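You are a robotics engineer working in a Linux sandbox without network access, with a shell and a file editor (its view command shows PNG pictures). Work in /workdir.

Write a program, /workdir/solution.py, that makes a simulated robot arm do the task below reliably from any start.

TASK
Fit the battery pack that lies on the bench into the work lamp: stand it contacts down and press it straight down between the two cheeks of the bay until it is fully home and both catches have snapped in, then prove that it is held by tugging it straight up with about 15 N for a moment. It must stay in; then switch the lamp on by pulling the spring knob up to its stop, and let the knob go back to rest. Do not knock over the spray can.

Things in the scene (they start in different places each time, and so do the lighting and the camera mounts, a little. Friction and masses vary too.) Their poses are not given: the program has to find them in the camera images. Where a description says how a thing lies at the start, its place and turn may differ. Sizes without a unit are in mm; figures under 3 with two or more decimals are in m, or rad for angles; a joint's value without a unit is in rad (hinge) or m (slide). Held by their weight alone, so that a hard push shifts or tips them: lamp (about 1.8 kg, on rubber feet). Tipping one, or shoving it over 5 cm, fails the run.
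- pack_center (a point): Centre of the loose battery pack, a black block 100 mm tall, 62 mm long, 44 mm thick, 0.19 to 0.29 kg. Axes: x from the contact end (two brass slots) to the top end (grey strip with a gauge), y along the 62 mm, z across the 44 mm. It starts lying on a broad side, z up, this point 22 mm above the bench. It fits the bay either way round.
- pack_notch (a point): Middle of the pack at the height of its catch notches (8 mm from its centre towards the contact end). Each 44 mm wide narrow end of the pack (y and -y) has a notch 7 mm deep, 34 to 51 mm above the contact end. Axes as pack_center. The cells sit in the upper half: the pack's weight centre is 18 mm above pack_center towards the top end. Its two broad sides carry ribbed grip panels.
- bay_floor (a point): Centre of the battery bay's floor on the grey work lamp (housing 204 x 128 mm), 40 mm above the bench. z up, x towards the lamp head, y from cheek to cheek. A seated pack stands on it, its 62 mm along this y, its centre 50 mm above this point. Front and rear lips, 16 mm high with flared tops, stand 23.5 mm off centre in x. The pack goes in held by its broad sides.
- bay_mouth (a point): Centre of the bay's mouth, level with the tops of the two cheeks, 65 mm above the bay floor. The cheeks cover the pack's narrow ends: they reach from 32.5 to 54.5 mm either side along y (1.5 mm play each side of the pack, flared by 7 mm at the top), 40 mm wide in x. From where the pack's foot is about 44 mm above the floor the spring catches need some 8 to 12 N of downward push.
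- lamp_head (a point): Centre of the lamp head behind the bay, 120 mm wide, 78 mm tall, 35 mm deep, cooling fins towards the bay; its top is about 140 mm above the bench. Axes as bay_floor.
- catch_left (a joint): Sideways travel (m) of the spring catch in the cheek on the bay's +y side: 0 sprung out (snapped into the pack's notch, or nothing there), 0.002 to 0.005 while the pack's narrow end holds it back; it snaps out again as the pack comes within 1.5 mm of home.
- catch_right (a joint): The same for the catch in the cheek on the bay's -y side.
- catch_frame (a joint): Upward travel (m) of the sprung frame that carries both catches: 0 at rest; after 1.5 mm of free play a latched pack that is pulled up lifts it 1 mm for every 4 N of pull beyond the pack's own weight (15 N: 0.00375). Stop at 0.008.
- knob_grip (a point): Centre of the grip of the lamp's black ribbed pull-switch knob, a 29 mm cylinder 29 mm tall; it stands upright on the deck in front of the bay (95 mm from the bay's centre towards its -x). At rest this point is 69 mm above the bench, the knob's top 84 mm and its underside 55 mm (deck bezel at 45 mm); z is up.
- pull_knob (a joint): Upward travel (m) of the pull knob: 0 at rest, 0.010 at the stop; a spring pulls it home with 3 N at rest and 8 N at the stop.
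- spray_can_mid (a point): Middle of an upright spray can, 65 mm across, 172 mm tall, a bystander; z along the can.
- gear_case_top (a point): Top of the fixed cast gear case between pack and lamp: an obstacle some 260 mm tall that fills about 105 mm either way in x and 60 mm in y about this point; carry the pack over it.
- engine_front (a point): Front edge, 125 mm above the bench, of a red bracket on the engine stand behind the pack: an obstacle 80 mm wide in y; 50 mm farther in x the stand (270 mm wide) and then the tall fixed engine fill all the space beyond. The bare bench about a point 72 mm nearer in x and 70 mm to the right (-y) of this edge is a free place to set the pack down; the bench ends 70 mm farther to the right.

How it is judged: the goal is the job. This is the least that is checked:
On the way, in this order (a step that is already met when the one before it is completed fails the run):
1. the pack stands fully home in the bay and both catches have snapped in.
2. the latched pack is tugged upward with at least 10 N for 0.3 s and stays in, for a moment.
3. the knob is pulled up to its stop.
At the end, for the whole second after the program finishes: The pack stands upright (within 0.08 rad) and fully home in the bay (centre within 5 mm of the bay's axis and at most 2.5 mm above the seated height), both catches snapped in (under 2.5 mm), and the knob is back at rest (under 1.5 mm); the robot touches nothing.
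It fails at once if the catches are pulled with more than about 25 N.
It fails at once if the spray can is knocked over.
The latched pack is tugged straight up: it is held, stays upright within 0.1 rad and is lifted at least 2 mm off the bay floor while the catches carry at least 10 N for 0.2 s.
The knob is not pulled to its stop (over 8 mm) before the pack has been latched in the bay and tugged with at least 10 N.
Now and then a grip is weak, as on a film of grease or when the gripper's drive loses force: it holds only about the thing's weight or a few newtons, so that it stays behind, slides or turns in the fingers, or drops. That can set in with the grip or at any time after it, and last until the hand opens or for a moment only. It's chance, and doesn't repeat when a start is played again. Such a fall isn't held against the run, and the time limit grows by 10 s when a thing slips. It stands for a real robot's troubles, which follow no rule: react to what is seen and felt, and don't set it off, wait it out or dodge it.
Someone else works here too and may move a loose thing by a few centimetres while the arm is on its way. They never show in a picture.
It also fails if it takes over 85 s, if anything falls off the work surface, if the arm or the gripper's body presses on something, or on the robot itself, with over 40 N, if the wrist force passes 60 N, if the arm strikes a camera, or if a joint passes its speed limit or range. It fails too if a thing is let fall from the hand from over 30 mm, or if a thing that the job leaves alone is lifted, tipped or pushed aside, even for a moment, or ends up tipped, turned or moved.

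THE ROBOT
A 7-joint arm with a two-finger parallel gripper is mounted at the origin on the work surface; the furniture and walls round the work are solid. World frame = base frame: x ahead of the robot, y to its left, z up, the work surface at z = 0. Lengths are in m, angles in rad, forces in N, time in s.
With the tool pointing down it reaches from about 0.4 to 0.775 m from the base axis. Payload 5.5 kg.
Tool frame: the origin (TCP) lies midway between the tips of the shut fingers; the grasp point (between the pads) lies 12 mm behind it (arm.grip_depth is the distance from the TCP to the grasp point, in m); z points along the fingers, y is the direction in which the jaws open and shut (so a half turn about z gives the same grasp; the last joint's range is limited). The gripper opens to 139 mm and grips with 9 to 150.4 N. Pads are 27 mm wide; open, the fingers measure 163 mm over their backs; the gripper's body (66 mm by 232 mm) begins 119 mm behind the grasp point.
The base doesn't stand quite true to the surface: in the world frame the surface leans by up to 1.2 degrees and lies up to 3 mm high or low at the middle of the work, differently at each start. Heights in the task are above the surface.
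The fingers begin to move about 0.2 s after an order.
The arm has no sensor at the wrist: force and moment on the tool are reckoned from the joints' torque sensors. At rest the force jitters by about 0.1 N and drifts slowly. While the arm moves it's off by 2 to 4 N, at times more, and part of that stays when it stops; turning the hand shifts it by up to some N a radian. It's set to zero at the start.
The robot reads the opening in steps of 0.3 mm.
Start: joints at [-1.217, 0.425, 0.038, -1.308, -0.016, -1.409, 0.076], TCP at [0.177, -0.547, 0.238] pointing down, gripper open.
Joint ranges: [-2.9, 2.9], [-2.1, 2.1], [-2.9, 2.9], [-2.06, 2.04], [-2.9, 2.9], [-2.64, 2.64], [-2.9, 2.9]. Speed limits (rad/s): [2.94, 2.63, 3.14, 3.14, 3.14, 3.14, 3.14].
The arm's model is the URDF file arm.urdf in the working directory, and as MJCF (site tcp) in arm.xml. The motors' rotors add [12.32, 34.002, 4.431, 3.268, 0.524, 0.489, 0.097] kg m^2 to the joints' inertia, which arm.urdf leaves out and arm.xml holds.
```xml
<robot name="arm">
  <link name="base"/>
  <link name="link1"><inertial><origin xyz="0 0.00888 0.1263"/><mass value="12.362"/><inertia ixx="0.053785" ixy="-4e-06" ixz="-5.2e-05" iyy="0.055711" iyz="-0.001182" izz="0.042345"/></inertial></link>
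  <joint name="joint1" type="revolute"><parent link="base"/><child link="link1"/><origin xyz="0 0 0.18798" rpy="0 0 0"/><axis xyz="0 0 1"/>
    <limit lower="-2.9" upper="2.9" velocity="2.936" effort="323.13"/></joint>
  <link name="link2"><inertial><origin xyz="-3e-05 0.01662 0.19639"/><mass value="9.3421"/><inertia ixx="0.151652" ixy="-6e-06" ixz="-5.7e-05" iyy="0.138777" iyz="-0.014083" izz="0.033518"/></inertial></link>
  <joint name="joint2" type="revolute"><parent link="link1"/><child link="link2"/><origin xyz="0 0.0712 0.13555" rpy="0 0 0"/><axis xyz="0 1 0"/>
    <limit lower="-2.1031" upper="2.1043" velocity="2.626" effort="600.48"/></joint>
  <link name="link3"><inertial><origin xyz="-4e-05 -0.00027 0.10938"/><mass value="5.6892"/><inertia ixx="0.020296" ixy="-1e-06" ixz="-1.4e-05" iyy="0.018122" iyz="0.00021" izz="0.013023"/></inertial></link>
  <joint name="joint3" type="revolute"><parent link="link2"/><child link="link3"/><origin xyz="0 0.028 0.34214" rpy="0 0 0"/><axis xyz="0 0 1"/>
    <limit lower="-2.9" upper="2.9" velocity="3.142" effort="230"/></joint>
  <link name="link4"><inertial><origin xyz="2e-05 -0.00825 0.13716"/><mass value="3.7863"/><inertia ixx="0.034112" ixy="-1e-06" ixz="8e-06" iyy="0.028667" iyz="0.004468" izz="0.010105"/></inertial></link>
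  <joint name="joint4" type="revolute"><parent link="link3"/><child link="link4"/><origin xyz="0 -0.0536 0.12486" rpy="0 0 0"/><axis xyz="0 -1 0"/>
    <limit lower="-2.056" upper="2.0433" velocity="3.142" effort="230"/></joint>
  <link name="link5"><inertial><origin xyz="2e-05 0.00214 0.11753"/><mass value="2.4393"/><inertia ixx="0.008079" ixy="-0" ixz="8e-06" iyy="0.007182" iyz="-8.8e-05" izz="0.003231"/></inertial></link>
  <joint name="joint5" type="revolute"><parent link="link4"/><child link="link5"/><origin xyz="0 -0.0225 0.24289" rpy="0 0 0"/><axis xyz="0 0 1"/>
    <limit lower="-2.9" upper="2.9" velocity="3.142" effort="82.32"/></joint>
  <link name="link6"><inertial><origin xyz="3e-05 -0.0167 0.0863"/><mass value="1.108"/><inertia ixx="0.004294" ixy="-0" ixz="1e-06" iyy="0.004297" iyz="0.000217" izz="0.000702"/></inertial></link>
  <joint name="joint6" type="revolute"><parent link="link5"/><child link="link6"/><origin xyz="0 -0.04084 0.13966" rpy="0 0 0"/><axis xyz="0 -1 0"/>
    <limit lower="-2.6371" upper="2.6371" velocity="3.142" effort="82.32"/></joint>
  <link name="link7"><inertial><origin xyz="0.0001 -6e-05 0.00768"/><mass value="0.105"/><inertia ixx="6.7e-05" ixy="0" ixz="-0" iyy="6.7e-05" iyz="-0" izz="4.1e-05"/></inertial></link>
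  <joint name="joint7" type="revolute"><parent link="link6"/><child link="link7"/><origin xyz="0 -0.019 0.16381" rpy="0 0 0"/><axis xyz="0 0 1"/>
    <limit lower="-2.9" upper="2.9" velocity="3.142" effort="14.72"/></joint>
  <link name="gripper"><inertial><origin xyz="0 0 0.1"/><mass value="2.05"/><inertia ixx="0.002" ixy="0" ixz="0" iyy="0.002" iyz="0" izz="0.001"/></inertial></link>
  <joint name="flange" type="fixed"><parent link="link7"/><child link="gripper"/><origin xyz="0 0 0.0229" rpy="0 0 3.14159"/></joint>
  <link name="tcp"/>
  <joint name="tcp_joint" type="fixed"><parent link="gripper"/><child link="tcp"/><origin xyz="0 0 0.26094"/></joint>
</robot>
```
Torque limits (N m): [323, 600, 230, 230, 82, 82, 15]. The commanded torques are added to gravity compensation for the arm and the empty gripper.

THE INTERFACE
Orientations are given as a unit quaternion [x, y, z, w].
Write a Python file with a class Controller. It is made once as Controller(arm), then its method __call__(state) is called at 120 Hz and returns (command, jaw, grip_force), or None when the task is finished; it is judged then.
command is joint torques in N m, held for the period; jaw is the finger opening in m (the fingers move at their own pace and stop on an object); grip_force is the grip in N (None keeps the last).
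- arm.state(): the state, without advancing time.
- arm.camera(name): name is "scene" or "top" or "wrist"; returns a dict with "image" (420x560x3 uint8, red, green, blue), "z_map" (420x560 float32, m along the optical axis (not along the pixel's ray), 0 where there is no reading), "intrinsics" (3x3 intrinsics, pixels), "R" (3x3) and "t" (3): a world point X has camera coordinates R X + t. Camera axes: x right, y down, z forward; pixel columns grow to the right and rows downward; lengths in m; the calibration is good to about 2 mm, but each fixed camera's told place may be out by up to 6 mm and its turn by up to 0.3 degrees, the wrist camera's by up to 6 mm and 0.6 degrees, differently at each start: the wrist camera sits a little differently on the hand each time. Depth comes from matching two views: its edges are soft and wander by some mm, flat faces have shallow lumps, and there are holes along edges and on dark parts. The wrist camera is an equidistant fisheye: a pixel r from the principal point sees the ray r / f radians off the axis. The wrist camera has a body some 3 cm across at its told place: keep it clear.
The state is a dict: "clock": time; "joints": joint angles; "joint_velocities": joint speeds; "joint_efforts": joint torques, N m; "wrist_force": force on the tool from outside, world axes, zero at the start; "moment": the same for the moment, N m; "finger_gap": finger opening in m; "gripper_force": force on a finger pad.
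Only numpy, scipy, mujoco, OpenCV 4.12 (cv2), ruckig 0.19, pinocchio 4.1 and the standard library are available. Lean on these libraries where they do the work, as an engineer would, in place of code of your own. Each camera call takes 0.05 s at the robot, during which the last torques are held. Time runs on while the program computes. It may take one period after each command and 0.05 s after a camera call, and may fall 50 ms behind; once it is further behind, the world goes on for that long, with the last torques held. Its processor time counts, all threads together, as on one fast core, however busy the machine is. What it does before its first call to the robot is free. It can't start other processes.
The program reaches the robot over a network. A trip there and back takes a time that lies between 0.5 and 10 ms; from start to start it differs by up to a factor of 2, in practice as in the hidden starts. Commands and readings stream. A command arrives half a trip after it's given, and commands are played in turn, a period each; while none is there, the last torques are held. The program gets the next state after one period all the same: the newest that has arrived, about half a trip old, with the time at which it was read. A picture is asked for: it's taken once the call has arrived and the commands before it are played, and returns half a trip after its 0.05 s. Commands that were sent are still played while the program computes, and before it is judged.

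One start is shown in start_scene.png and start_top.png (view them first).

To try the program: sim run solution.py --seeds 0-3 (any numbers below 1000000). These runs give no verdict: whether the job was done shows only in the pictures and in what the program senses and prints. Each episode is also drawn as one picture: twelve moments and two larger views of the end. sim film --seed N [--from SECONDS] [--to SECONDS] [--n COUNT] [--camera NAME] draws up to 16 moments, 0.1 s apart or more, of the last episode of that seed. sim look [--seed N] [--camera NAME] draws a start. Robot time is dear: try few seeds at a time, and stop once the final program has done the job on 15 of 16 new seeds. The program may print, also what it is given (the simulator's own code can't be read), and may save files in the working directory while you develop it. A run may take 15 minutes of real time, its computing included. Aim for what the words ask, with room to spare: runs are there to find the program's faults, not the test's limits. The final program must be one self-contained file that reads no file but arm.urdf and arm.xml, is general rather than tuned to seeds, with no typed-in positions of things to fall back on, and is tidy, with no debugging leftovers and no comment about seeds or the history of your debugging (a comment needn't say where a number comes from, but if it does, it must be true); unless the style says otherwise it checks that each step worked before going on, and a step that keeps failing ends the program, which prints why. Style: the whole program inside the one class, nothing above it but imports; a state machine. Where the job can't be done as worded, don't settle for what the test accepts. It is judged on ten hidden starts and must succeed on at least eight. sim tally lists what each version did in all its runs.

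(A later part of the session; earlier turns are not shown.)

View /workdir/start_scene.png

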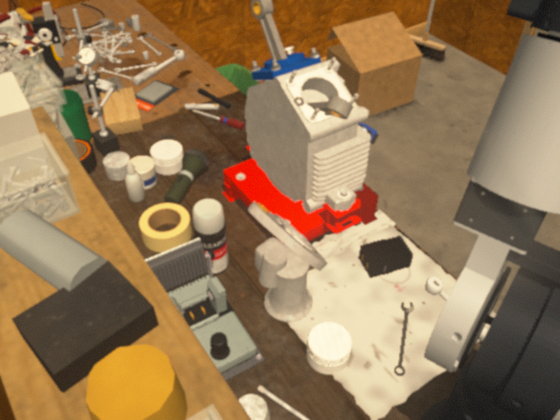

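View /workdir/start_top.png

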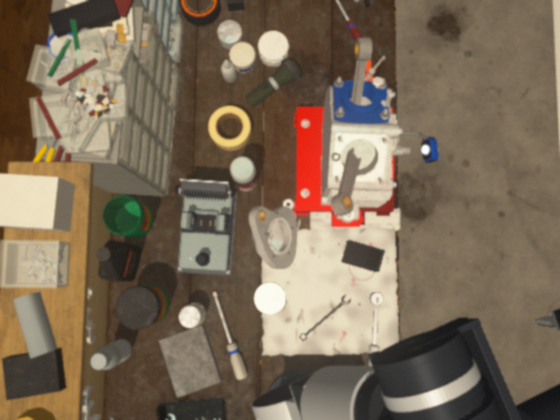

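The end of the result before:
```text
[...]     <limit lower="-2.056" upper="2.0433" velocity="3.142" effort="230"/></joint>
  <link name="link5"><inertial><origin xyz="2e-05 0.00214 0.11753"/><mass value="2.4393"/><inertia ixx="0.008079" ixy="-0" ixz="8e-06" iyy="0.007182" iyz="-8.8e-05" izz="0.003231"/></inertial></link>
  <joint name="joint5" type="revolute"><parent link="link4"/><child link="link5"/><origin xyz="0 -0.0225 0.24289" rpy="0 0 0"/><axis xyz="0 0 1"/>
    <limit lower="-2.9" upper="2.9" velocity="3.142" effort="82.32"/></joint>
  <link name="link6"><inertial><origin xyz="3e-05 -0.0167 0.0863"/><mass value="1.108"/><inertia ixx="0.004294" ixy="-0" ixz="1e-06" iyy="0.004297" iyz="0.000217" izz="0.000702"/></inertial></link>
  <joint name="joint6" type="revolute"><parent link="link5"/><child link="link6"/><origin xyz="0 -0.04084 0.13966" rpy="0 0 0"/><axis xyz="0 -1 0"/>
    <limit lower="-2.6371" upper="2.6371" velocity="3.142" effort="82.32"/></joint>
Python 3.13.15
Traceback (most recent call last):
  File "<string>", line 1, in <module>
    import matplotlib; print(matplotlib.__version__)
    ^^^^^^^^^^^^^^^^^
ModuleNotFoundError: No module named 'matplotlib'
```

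```bash
cd /workdir; mkdir -p data; cat > grab.py <<'E'
import numpy as np, pickle, time, os
class Controller:
    def __init__(s, arm):
        s.arm=arm
        d={n:arm.camera(n) for n in ("scene","top","wrist")}
        d['state']=arm.state()
        print(d['state'], arm.grip_depth, [a for a in dir(arm) if not a.startswith('_')])
        k=len(os.listdir('data'))
        pickle.dump(d,open(f'data/g{k}.pkl','wb'))
        for n in ("scene","top","wrist"):
            print(n,d[n].keys(),d[n]['intrinsics'],d[n]['R'],-d[n]['R'].T@d[n]['t'])
    def __call__(s,st): return None
E
sim run grab.py --seeds 0-5; ls data pics
```

```text
seed 0: ran (1.46 s)
  peaks (forces smoothed over 0.04 s; joint_speed as a share of its limit): {'wrist_N': 0.04, 'joint_speed': 0.0}
  printed:
    {'clock': 0.1583, 'joints': array([-1.21739834,  0.42539163,  0.03766969, -1.30898102, -0.01554126,
           -1.40880411,  0.07639981]), 'joint_velocities': array([ 0.00318146,  0.00017732, -0.00032575, -0.0001216 , -0.00070504,
            0.00052478,  0.00161022]), 'joint_efforts': array([-3.59116034e-01, -6.09585261e+01, -3.08840428e+00,  2.57395824e+01,
           -1.85242808e+00,  5.80101373e-02,  8.73585179e-03]), 'wrist_force': array([-0.11332445,  0.05170514, -0.10123476]), 'moment': array([-0.00899078,  0.00071926, -0.00440519]), 'gripper_force': 0.0, 'finger_gap': 0.138684} 0.0115 ['MotionError', 'camera', 'grip_depth', 'state']
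    scene dict_keys(['image', 'z_map', 'intrinsics', 'R', 't']) [[548.32706425   0.         278.60101844]
     [  0.         548.32706425 212.61723062]
     [  0.           0.           1.        ]] [[-0.58198806 -0.81268288 -0.02892108]
     [-0.57510191  0.43647215 -0.69191752]
     [ 0.57493277 -0.38605517 -0.72139706]] [-0.12796335  0.44829337  0.93748131]
    top dict_keys(['image', 'z_map', 'intrinsics', 'R', 't']) [[543.88523772   0.         280.6277438 ]
     [  0.         543.88523772 211.69610618]
     [  0.           0.           1.        ]] [[ 0.00265877 -0.99995365 -0.00925405]
     [-0.99433255 -0.00166006 -0.10630154]
     [ 0.10628125  0.00948423 -0.99429088]] [0.38006607 0.05422873 1.47680117]
    wrist dict_keys(['image', 'z_map', 'intrinsics', 'R', 't']) [[381.24800592   0.         278.20741676]
     [  0.         381.24800592 211.2868052 ]
     [  0.           0.           1.        ]] [[-9.50977886e-01 -3.09258841e-01 -1.70622100e-04]
     [-3.03624367e-01  9.33546632e-01  1.90533277e-01]
     [-5.87648167e-02  1.81244738e-01 -9.81680723e-01]] [ 0.20622424 -0.60818784  0.47923222]
seed 1: ran (1.46 s)
  peaks (forces smoothed over 0.04 s; joint_speed as a share of its limit): {'wrist_N': 0.04, 'joint_speed': 0.0}
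  printed:
    {'clock': 0.1583, 'joints': array([-1.21741304,  0.42539788,  0.03765995, -1.30897985, -0.01555788,
           -1.40880316,  0.07640047]), 'joint_velocities': array([ 1.06726849e-03,  7.98679735e-04,  2.07319444e-03,  1.97978249e-03,
           -1.01985732e-03, -9.52317568e-05,  2.07948351e-03]), 'joint_efforts': array([ 9.48807980e-01, -6.13702073e+01, -2.58348470e+00,  2.56845875e+01,
           -1.71263794e+00,  2.95611060e-02, -6.68488823e-03]), 'wrist_force': array([-0.01148099,  0.10560259, -0.08816886]), 'moment': array([0.00188289, 0.00117125, 0.00166892]), 'gripper_force': 0.0, 'finger_gap': 0.138684} 0.0115 ['MotionError', 'camera', 'grip_depth', 'state']
    scene dict_keys(['image', 'z_map', 'intrinsics', 'R', 't']) [[548.32706425   0.         278.60101844]
     [  0.         548.32706425 212.61723062]
     [  0.           0.           1.        ]] [[-0.54077502 -0.84115118  0.00520397]
     [-0.6092668   0.38741636 -0.69188332]
     [ 0.57996236 -0.37732382 -0.72199058]] [-0.09658878  0.47811419  0.94234957]
    top dict_keys(['image', 'z_map', 'intrinsics', 'R', 't']) [[543.88523772   0.         280.6277438 ]
     [  0.         543.88523772 211.69610618]
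     [  0.           0.           1.        ]] [[-0.01915944 -0.99979548  0.00647387]
     [-0.99766231  0.01869295 -0.0657305 ]
     [ 0.06559604 -0.00771809 -0.99781641]] [0.40368148 0.06158755 1.47129785]
    wrist dict_keys(['image', 'z_map', 'intrinsics', 'R', 't']) [[381.24800592   0.         278.20741676]
     [  0.         381.24800592 211.2868052 ]
     [  0.           0.           1.        ]] [[-9.50983784e-01 -3.09240718e-01 -1.47103048e-04]
     [-3.03602528e-01  9.33554468e-01  1.90529682e-01]
     [-5.87822069e-02  1.81235299e-01 -9.81681424e-01]] [ 0.20620477 -0.60819487  0.47924021]
seed 2: ran (1.46 s)
  peaks (forces smoothed over 0.04 s; joint_speed as a share of its limit): {'wrist_N': 0.05, 'joint_speed': 0.0}
  printed:
    {'clock': 0.1583, 'joints': array([-1.217394  ,  0.42539174,  0.0376688 , -1.30898578, -0.01553616,
           -1.40880602,  0.07640241]), 'joint_velocities': array([-0.0001296 ,  0.00015788, -0.00083773,  0.0002518 ,  0.00103264,
            0.00191423,  0.00033273]), 'joint_efforts': array([-6.61998823e-01, -6.08872099e+01, -3.22129171e+00,  2.57695193e+01,
           -1.87468324e+00,  3.48398335e-02, -1.80335179e-03]), 'wrist_force': array([-0.15831758,  0.07250177,  0.01394646]), 'moment': array([0.00793144, 0.00365525, 0.00522958]), 'gripper_force': 0.0, 'finger_gap': 0.138684} 0.0115 ['MotionError', 'camera', 'grip_depth', 'state']
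    scene dict_keys(['image', 'z_map', 'intrinsics', 'R', 't']) [[548.32706425   0.         278.60101844]
     [  0.         548.32706425 212.61723062]
     [  0.           0.           1.        ]] [[-0.55107172 -0.8343477  -0.01356025]
     [-0.59575591  0.40476076 -0.69371725]
     [ 0.58429004 -0.37420936 -0.72011978]] [-0.13626334  0.44535975  0.94139087]
    top dict_keys(['image', 'z_map', 'intrinsics', 'R', 't']) [[543.88523772   0.         280.6277438 ]
     [  0.         543.88523772 211.69610618]
     [  0.           0.           1.        ]] [[-0.02927641 -0.99937498 -0.01981258]
     [-0.99384222  0.03122201 -0.10631472]
     [ 0.10686686  0.01657806 -0.99413512]] [0.36033154 0.03166873 1.49710376]
    wrist dict_keys(['image', 'z_map', 'intrinsics', 'R', 't']) [[381.24800592   0.         278.20741676]
     [  0.         381.24800592 211.2868052 ]
     [  0.           0.           1.        ]] [[-9.50975981e-01 -3.09264698e-01 -1.76514642e-04]
     [-3.03631145e-01  9.33544294e-01  1.90533929e-01]
     [-5.87606337e-02  1.81246785e-01 -9.81680595e-01]] [ 0.20621806 -0.60818001  0.47924855]
seed 3: ran (1.46 s)
  peaks (forces smoothed over 0.04 s; joint_speed as a share of its limit): {'wrist_N': 0.04, 'joint_speed': 0.0}
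  printed:
    {'clock': 0.1583, 'joints': array([-1.21738673,  0.42540118,  0.03767777, -1.30897247, -0.0155124 ,
           -1.4087984 ,  0.07640432]), 'joint_velocities': array([-0.00056978, -0.00066673,  0.00223895, -0.0009571 , -0.00086572,
           -0.00051213,  0.0003503 ]), 'joint_efforts': array([-1.19436595e+00, -6.17686914e+01, -3.63172435e+00,  2.56220456e+01,
           -1.94019608e+00, -2.23815766e-02,  5.93633082e-03]), 'wrist_force': array([-0.09790806,  0.12789141,  0.00550949]), 'moment': array([-0.00759283,  0.0039838 ,  0.00162486]), 'gripper_force': 0.0, 'finger_gap': 0.138684} 0.0115 ['MotionError', 'camera', 'grip_depth', 'state']
    scene dict_keys(['image', 'z_map', 'intrinsics', 'R', 't']) [[548.32706425   0.         278.60101844]
     [  0.         548.32706425 212.61723062]
     [  0.           0.           1.        ]] [[-0.52650979 -0.85016598  0.00229254]
     [-0.60161665  0.37067458 -0.70757174]
     [ 0.60070363 -0.37392267 -0.7066378 ]] [-0.14198896  0.46468745  0.93024106]
    top dict_keys(['image', 'z_map', 'intrinsics', 'R', 't']) [[543.88523772   0.         280.6277438 ]
     [  0.         543.88523772 211.69610618]
     [  0.           0.           1.        ]] [[-0.01234482 -0.99987702 -0.00967174]
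     [-0.99391345  0.01332897 -0.10935441]
     [ 0.10946988  0.00826292 -0.99395577]] [0.35125458 0.0434423  1.48803366]
    wrist dict_keys(['image', 'z_map', 'intrinsics', 'R', 't']) [[381.24800592   0.         278.20741676]
     [  0.         381.24800592 211.2868052 ]
     [  0.           0.           1.        ]] [[-9.50972038e-01 -3.09276811e-01 -1.93767203e-04]
     [-3.03646187e-01  9.33539480e-01  1.90533547e-01]
     [-5.87467186e-02  1.81250912e-01 -9.81680666e-01]] [ 0.2062376  -0.60818318  0.47923186]
seed 4: ran (1.46 s)
  peaks (forces smoothed over 0.04 s; joint_speed as a share of its limit): {'wrist_N': 0.04, 'joint_speed': 0.0}
  printed:
    {'clock': 0.1583, 'joints': array([-1.21740909,  0.42539281,  0.03765941, -1.30898107, -0.01555619,
           -1.40880109,  0.07639922]), 'joint_velocities': array([ 0.00172588,  0.00010464,  0.00120337, -0.00032134, -0.00029729,
            0.00092299, -0.00024382]), 'joint_efforts': array([ 7.57382753e-01, -6.16201672e+01, -2.72450706e+00,  2.56427545e+01,
           -1.73246284e+00,  2.10508778e-03,  3.61286395e-03]), 'wrist_force': array([-0.10319972, -0.1364054 ,  0.01462649]), 'moment': array([-0.00624313,  0.00373619, -0.00402639]), 'gripper_force': 0.0, 'finger_gap': 0.138684} 0.0115 ['MotionError', 'camera', 'grip_depth', 'state']
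    scene dict_keys(['image', 'z_map', 'intrinsics', 'R', 't']) [[548.32706425   0.         278.60101844]
     [  0.         548.32706425 212.61723062]
     [  0.           0.           1.        ]] [[-0.55672403 -0.83055523  0.0153744 ]
     [-0.6092785   0.39568109 -0.68717987]
     [ 0.56465748 -0.39193684 -0.72632462]] [-0.10563278  0.48427337  0.96318996]
    top dict_keys(['image', 'z_map', 'intrinsics', 'R', 't']) [[543.88523772   0.         280.6277438 ]
     [  0.         543.88523772 211.69610618]
     [  0.           0.           1.        ]] [[-0.03273337 -0.99942197  0.00917858]
     [-0.99475371  0.03168717 -0.09726756]
     [ 0.09692049 -0.01231432 -0.99521594]] [0.39876528 0.06336282 1.47043743]
    wrist dict_keys(['image', 'z_map', 'intrinsics', 'R', 't']) [[381.24800592   0.         278.20741676]
     [  0.         381.24800592 211.2868052 ]
     [  0.           0.           1.        ]] [[-9.50982915e-01 -3.09243388e-01 -1.52048380e-04]
     [-3.03606011e-01  9.33553218e-01  1.90530257e-01]
     [-5.87782770e-02  1.81237182e-01 -9.81681312e-01]] [ 0.20620922 -0.60819772  0.47923913]
seed 5: ran (1.55 s, 0.09 s of it while the program computed)
  peaks (forces smoothed over 0.04 s; joint_speed as a share of its limit): {'wrist_N': 0.11, 'joint_speed': 0.0}
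  printed:
    {'clock': 0.25, 'joints': array([-1.21739308,  0.42538756,  0.03766529, -1.3089852 , -0.01553123,
           -1.40881165,  0.07639961]), 'joint_velocities': array([-0.00197278,  0.00039467,  0.00098113, -0.00066801,  0.00111713,
            0.0007404 , -0.00045813]), 'joint_efforts': array([-5.69098890e-01, -6.05680503e+01, -3.10701919e+00,  2.57894120e+01,
           -1.85566135e+00,  6.81454491e-02, -1.66394820e-02]), 'wrist_force': array([ 0.04312669, -0.20450737,  0.03891463]), 'moment': array([-0.01188685,  0.00308107, -0.00176817]), 'gripper_force': 0.0, 'finger_gap': 0.138684} 0.0115 ['MotionError', 'camera', 'grip_depth', 'state']
    scene dict_keys(['image', 'z_map', 'intrinsics', 'R', 't']) [[548.32706425   0.         278.60101844]
     [  0.         548.32706425 212.61723062]
     [  0.           0.           1.        ]] [[-0.54803757 -0.83615811 -0.02223607]
     [-0.57629574  0.39671826 -0.71449132]
     [ 0.60624916 -0.37875354 -0.69929087]] [-0.12104103  0.47030128  0.93806792]
    top dict_keys(['image', 'z_map', 'intrinsics', 'R', 't']) [[543.88523772   0.         280.6277438 ]
     [  0.         543.88523772 211.69610618]
     [  0.           0.           1.        ]] [[-0.01980898 -0.99968572 -0.01536431]
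     [-0.99327416  0.02143073 -0.11378563]
     [ 0.11407913  0.013007   -0.99338652]] [0.35649787 0.0326639  1.49517042]
    wrist dict_keys(['image', 'z_map', 'intrinsics', 'R', 't']) [[381.24800592   0.         278.20741676]
     [  0.         381.24800592 211.2868052 ]
     [  0.           0.           1.        ]] [[-9.50976862e-01 -3.09261989e-01 -1.72410187e-04]
     [-3.03627664e-01  9.33545159e-01  1.90535241e-01]
     [-5.87643550e-02  1.81246954e-01 -9.81680341e-01]] [ 0.20621703 -0.60817862  0.47924474]
6 run
data:
g0.pkl
g1.pkl
g2.pkl
g3.pkl
g4.pkl
g5.pkl

pics:
```

```bash
cd /workdir; cat > vis.py <<'E'
import numpy as np, cv2, pickle
def cloud(c,fish=False):
    K=c['intrinsics'];z=c['z_map'];v,u=np.mgrid[:420,:560]
    x=(u-K[0,2])/K[0,0];y=(v-K[1,2])/K[1,1]
    if fish:
        r=np.hypot(x,y)+1e-9;s=np.tan(r)/r;x=x*s;y=y*s
    P=np.stack([x*z,y*z,z],-1)
    return (P-c['t'])@c['R'], z>0
def hm(c,fish=False,lo=-.02,hi=.3):
    P,ok=cloud(c,fish)
    h=cv2.applyColorMap((np.clip((P[...,2]-lo)/(hi-lo),0,1)*255).astype(np.uint8),cv2.COLORMAP_TURBO);h[~ok]=0
    return h
E
python -c "
from vis import *
ims=[];sc=[]
for k in range(6):
    d=pickle.load(open(f'data/g{k}.pkl','rb'))
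    ims.append(cv2.resize(np.vstack([d['top']['image'][110:360,140:440,::-1],hm(d['top'])[110:360,140:440]]),None,fx=2,fy=2,interpolation=cv2.INTER_CUBIC))
    sc.append(d['scene']['image'][...,::-1])
cv2.imwrite('a.png',np.hstack(ims[:3]));cv2.imwrite('b.png',np.hstack(ims[3:]))
cv2.imwrite('c.png',np.vstack([np.hstack(sc[:3]),np.hstack(sc[3:]),np.hstack([d['wrist']['image'][...,::-1],hm(d['wrist'],1),hm(d['scene'])])]))
"
```

View /workdir/a.png

View /workdir/b.png

View /workdir/c.png

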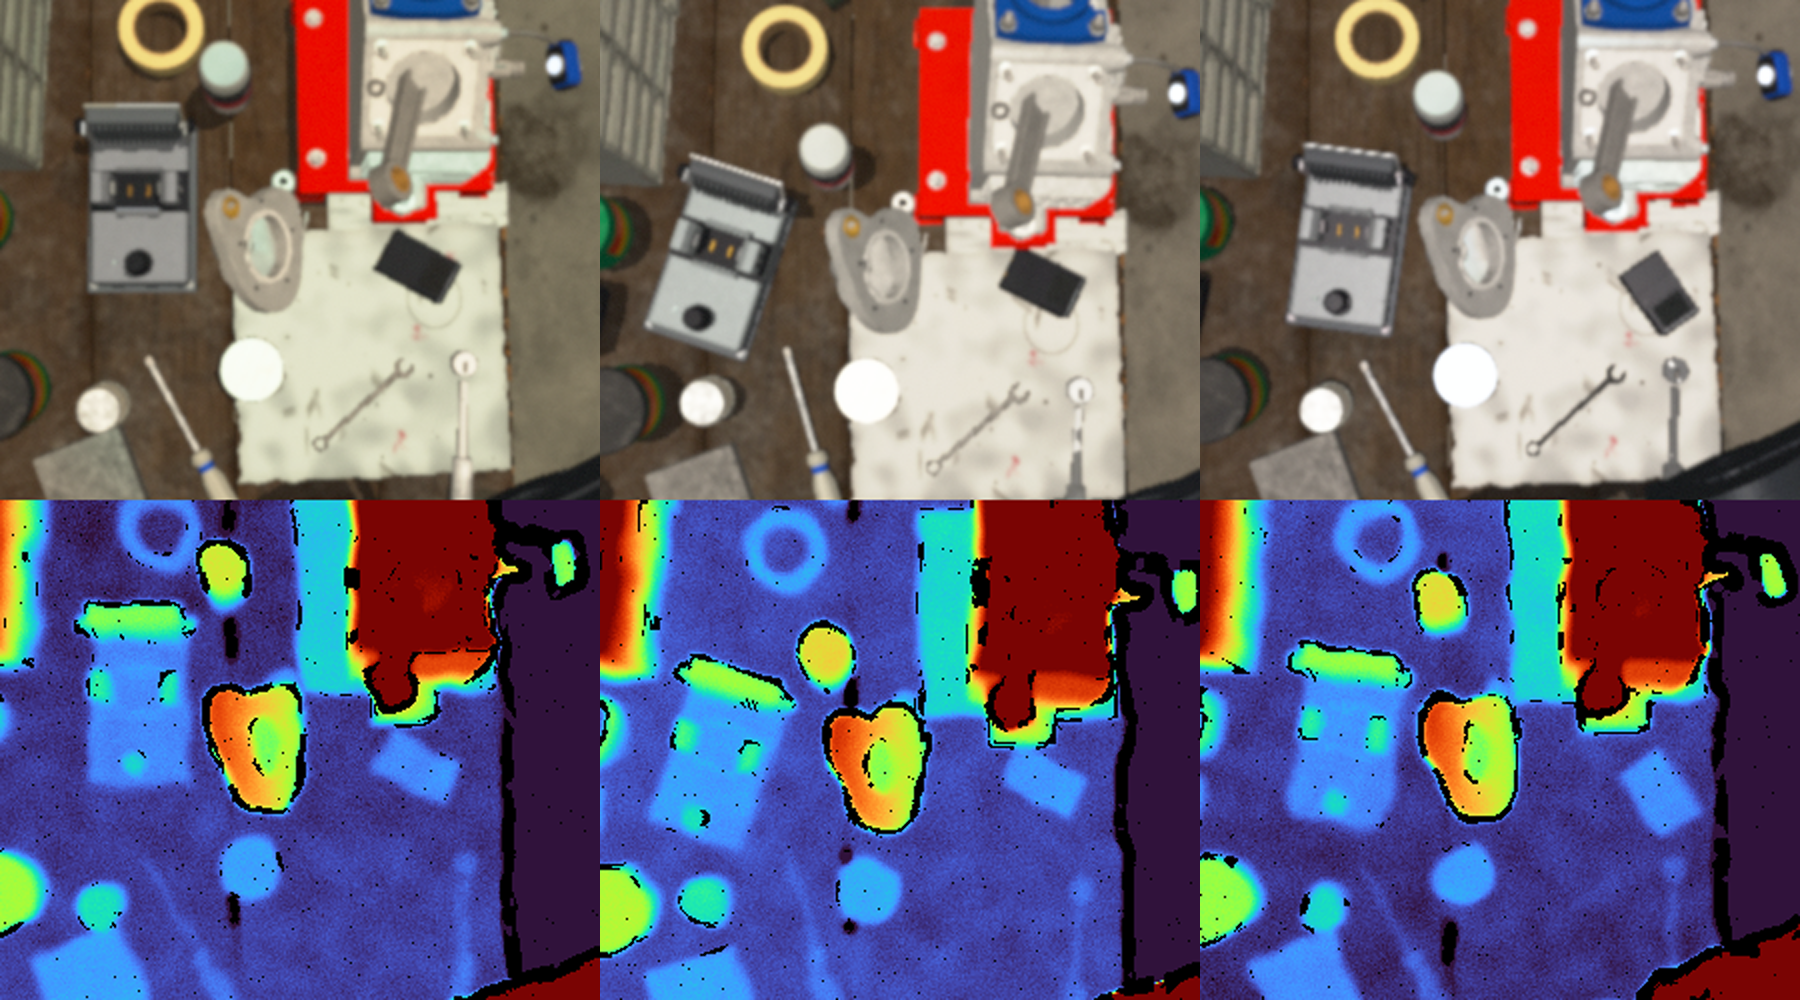

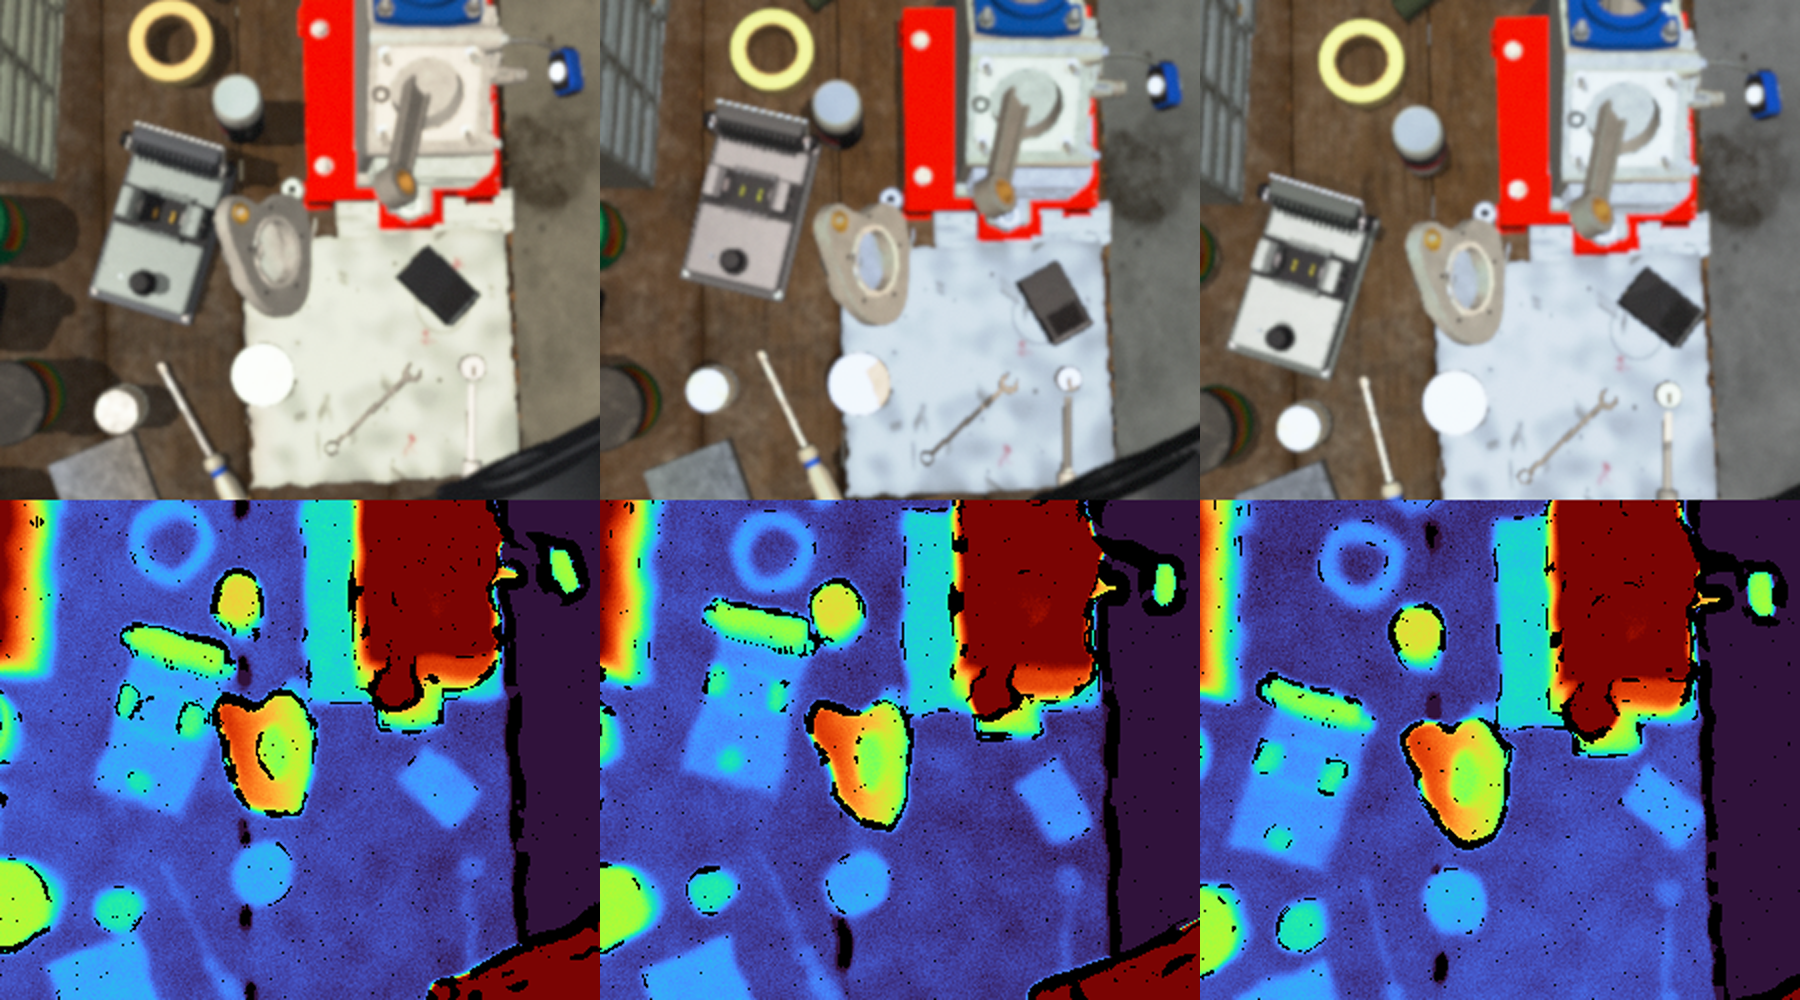

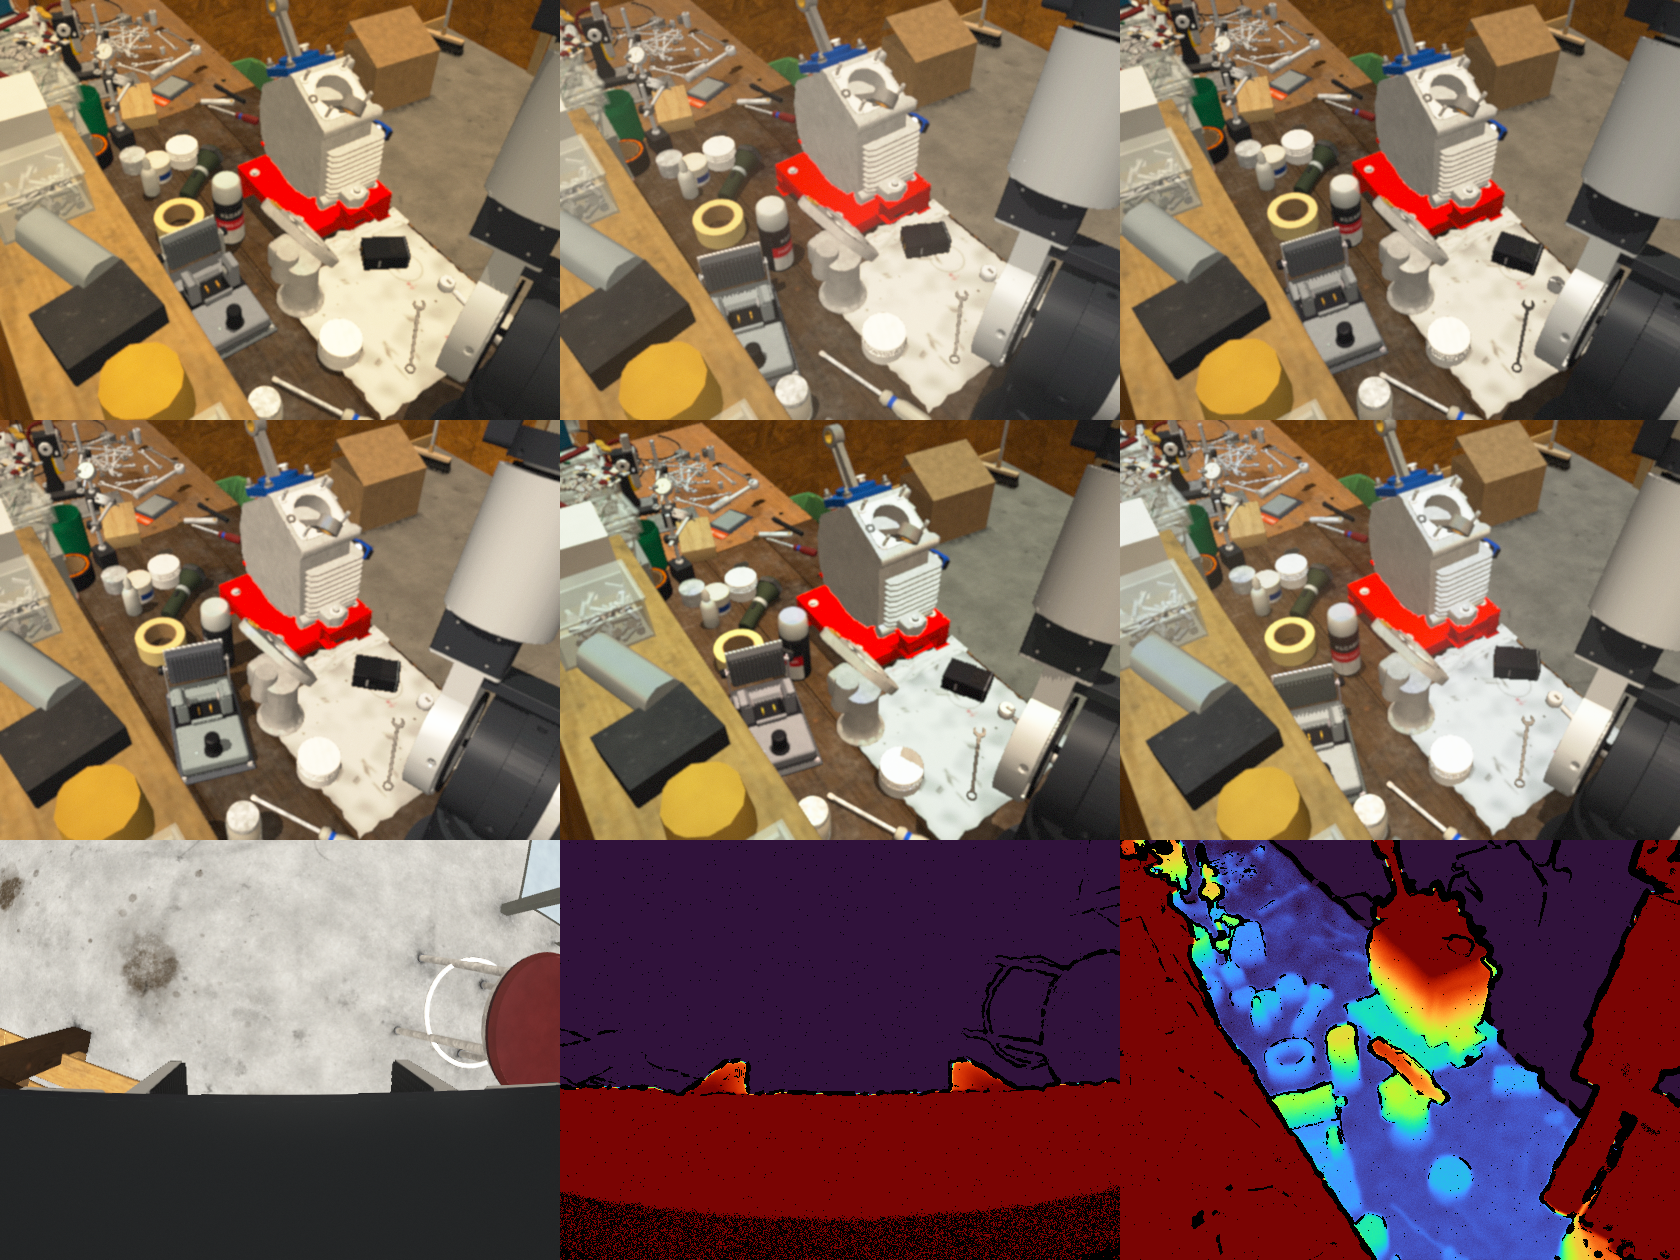

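```bash
cd /workdir; cat >> vis.py <<'E'
def ortho(cs,x0=-.2,x1=1.1,y0=-.5,y1=.7,res=.003,lo=-.02,hi=.6,sc=2,step=.1):
    nx=int((x1-x0)/res);ny=int((y1-y0)/res)
    H=np.full((nx,ny),-9.);C=np.zeros((nx,ny,3),np.uint8)
    Ps=[];Is=[]
    for c,f in cs:
        P,ok=cloud(c,f);Ps.append(P[ok]);Is.append(c['image'][ok][:,::-1])
    P=np.vstack(Ps);I=np.vstack(Is)
    o=np.argsort(P[:,2]);P=P[o];I=I[o]
    i=((x1-P[:,0])/res).astype(int);j=((y1-P[:,1])/res).astype(int);m=(i>=0)&(i<nx)&(j>=0)&(j<ny)
    H[i[m],j[m]]=P[m,2];C[i[m],j[m]]=I[m]
    h=cv2.applyColorMap((np.clip((H-lo)/(hi-lo),0,1)*255).astype(np.uint8),cv2.COLORMAP_TURBO);h[H<-5]=0
    out=[]
    for im in (C,h):
        im=cv2.resize(im,None,fx=sc,fy=sc,interpolation=cv2.INTER_NEAREST)
        for x in np.arange(np.ceil(x0/step)*step,x1,step):
            r=int((x1-x)/res*sc);cv2.line(im,(0,r),(9999,r),(128,128,128),1);cv2.putText(im,'%.2f'%x,(0,r),0,.4,(255,255,255))
        for y in np.arange(np.ceil(y0/step)*step,y1,step):
            r=int((y1-y)/res*sc);cv2.line(im,(r,0),(r,9999),(128,128,128),1);cv2.putText(im,'%.2f'%y,(r,12),0,.4,(255,255,255))
        out.append(im)
    return np.hstack(out),H
E
python -c "
from vis import *
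import mujoco
d=pickle.load(open('data/g0.pkl','rb'))
im,H=ortho([(d['top'],0),(d['scene'],0)]);cv2.imwrite('a.png',im)
np.set_printoptions(linewidth=250,precision=4,suppress=True)
print((H[:420,:400].reshape(42,10,40,10).max((1,3))*100).clip(-9).astype(int))
m=mujoco.MjModel.from_xml_path('arm.xml');D=mujoco.MjData(m);D.qpos[:]=d['state']['joints'];mujoco.mj_forward(m,D)
R=D.site_xmat[0].reshape(3,3);p=D.site_xpos[0];print(R,p);c=d['wrist'];print(R.T@c['R'].T,R.T@(-c['R'].T@c['t']-p))
P,ok=cloud(c,1);P=(P-p)@R
for v in range(215,270,4):print(v,P[v,180],P[v,400],P[v,280])
" 2>&1 | sed 's/  */ /g'
```

View /workdir/a.png

```text
[[-9 -9 -9 ... -9 -9 -9]
 [-9 -9 -9 ... -9 -9 -9]
 [-9 -9 -9 ... 12 -9 9]
 ...
 [-9 -9 -9 ... -9 -9 -9]
 [-9 -9 -9 ... -9 -9 -9]
 [-9 -9 -9 ... -9 -9 -9]]
[[ 0.3087 -0.9512 -0.0003]
 [-0.9512 -0.3087 0.0013]
 [-0.0013 -0.0001 -1. ]] [ 0.1774 -0.5465 0.2379]
[[ 0.0006 -0.9819 -0.1892]
 [ 1. 0.0006 0.0001]
 [ 0.0001 -0.1892 0.9819]] [ 0.0672 -0.0084 -0.2415]
215 [-0.2091 -0.3738 1.1183] [-0.206 0.446 1.1043] [-0.2074 -0.0018 1.1127]
219 [-0.2232 -0.3732 1.1131] [-0.2215 0.4474 1.1055] [-0.2229 -0.0017 1.1154]
223 [-0.2391 -0.3748 1.116 ] [ 0.0672 -0.0084 -0.2415] [-0.2364 -0.0017 1.1092]
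227 [-0.2513 -0.372 1.1026] [ 0.0672 -0.0084 -0.2415] [-0.2524 -0.0017 1.1137]
231 [ 0.0672 -0.0084 -0.2415] [ 0.0103 0.0696 -0.0126] [-0.2658 -0.0017 1.1073]
235 [ 0.0672 -0.0084 -0.2415] [ 0.0101 0.0666 -0.022 ] [-0.2791 -0.0017 1.1004]
239 [ 0.0672 -0.0084 -0.2415] [ 0.0092 0.0648 -0.028 ] [-0.2963 -0.0017 1.1082]
243 [ 0.0672 -0.0084 -0.2415] [ 0.0074 0.0641 -0.0306] [-0.3111 -0.0016 1.1067]
247 [ 0.0672 -0.0084 -0.2415] [ 0.0048 0.0645 -0.0299] [-0.3278 -0.0016 1.1115]
251 [ 0.0672 -0.0084 -0.2415] [ 0.0033 0.0635 -0.0334] [-0.3412 -0.0016 1.1048]
255 [ 0.0672 -0.0084 -0.2415] [ 0.0016 0.0629 -0.0358] [-0.3577 -0.0015 1.108 ]
259 [ 0.0672 -0.0084 -0.2415] [-0.0018 0.0641 -0.033 ] [-0.3712 -0.0016 1.1017]
263 [ 0.0672 -0.0084 -0.2415] [-0.005 0.0651 -0.0309] [-0.3903 -0.0015 1.1119]
267 [ 0.0672 -0.0084 -0.2415] [-0.0073 0.065 -0.0318] [-0.4042 -0.0015 1.1062]
```

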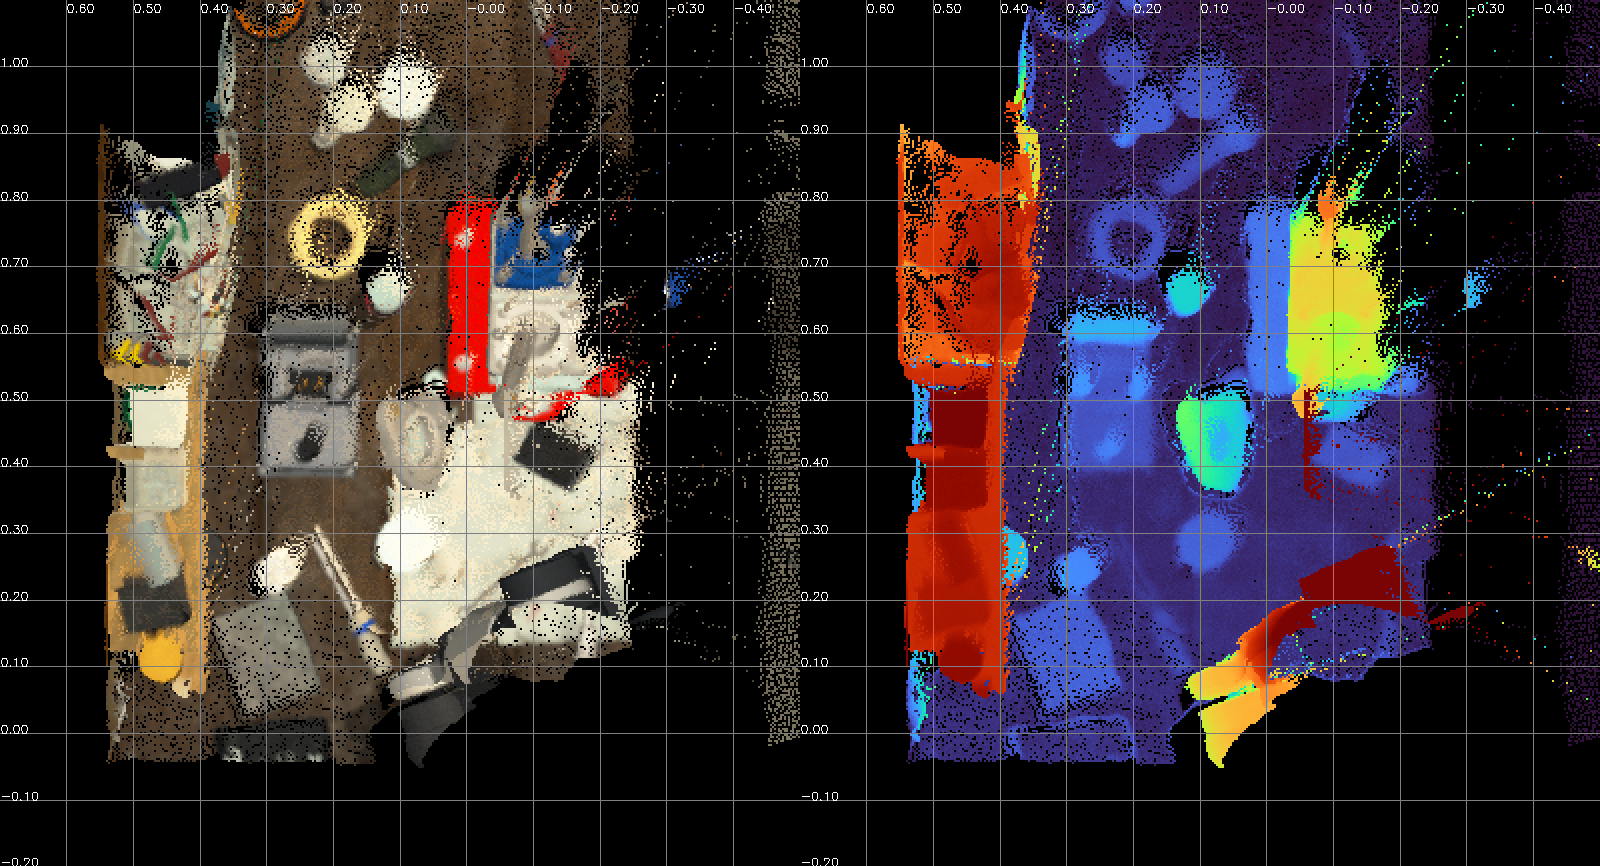

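```bash
cd /workdir; sim look --seed 0 --camera foo; sim look --seed 0; sim film --seed 0 --n 2; sim film --seed 0 --camera foo; time sim look --seed 7 --camera top; ls pics
```

```text
picture: /workdir/pics/look_2.png
picture: /workdir/pics/part_0_0.png
picture: /workdir/pics/look_3.png
look_2.png
look_3.png
part_0_0.png
refused: cameras: scene, top, wrist
refused: cameras: scene, top, wrist

real	0m5.077s
user	0m0.036s
sys	0m0.009s
```

View /workdir/pics/look_2.png

View /workdir/pics/part_0_0.png

```bash
cd /workdir; for s in $(seq 10 29); do sim look --seed $s --camera top; done > looks.txt; cat looks.txt | head -3; python -c "
import cv2,numpy as np
f=[l.split()[1] for l in open('looks.txt')]
ims=[cv2.imread(x) for x in f];print(ims[0].shape)
ims=[cv2.resize(cv2.resize(i,(560,420))[120:330,150:430],None,fx=1.4,fy=1.4) for i in ims]
cv2.imwrite('a.png',np.vstack([np.hstack(ims[i:i+5]) for i in range(0,20,5)]))"
```

View /workdir/a.png

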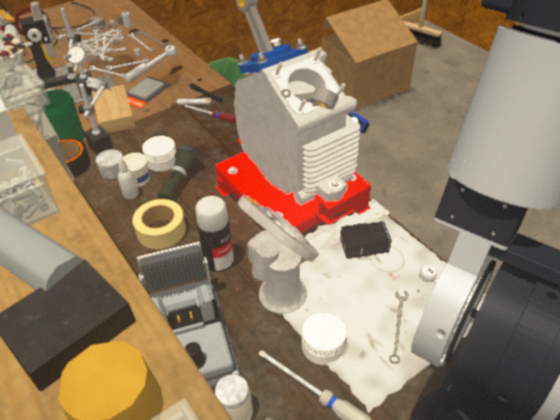

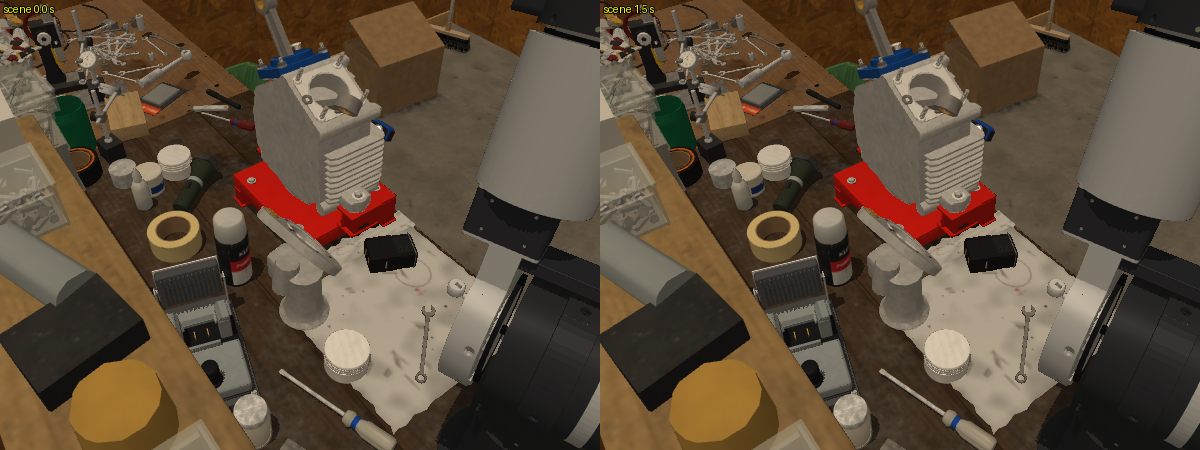

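```text
picture: /workdir/pics/look_4.png
picture: /workdir/pics/look_5.png
picture: /workdir/pics/look_6.png
(420, 560, 3)
```

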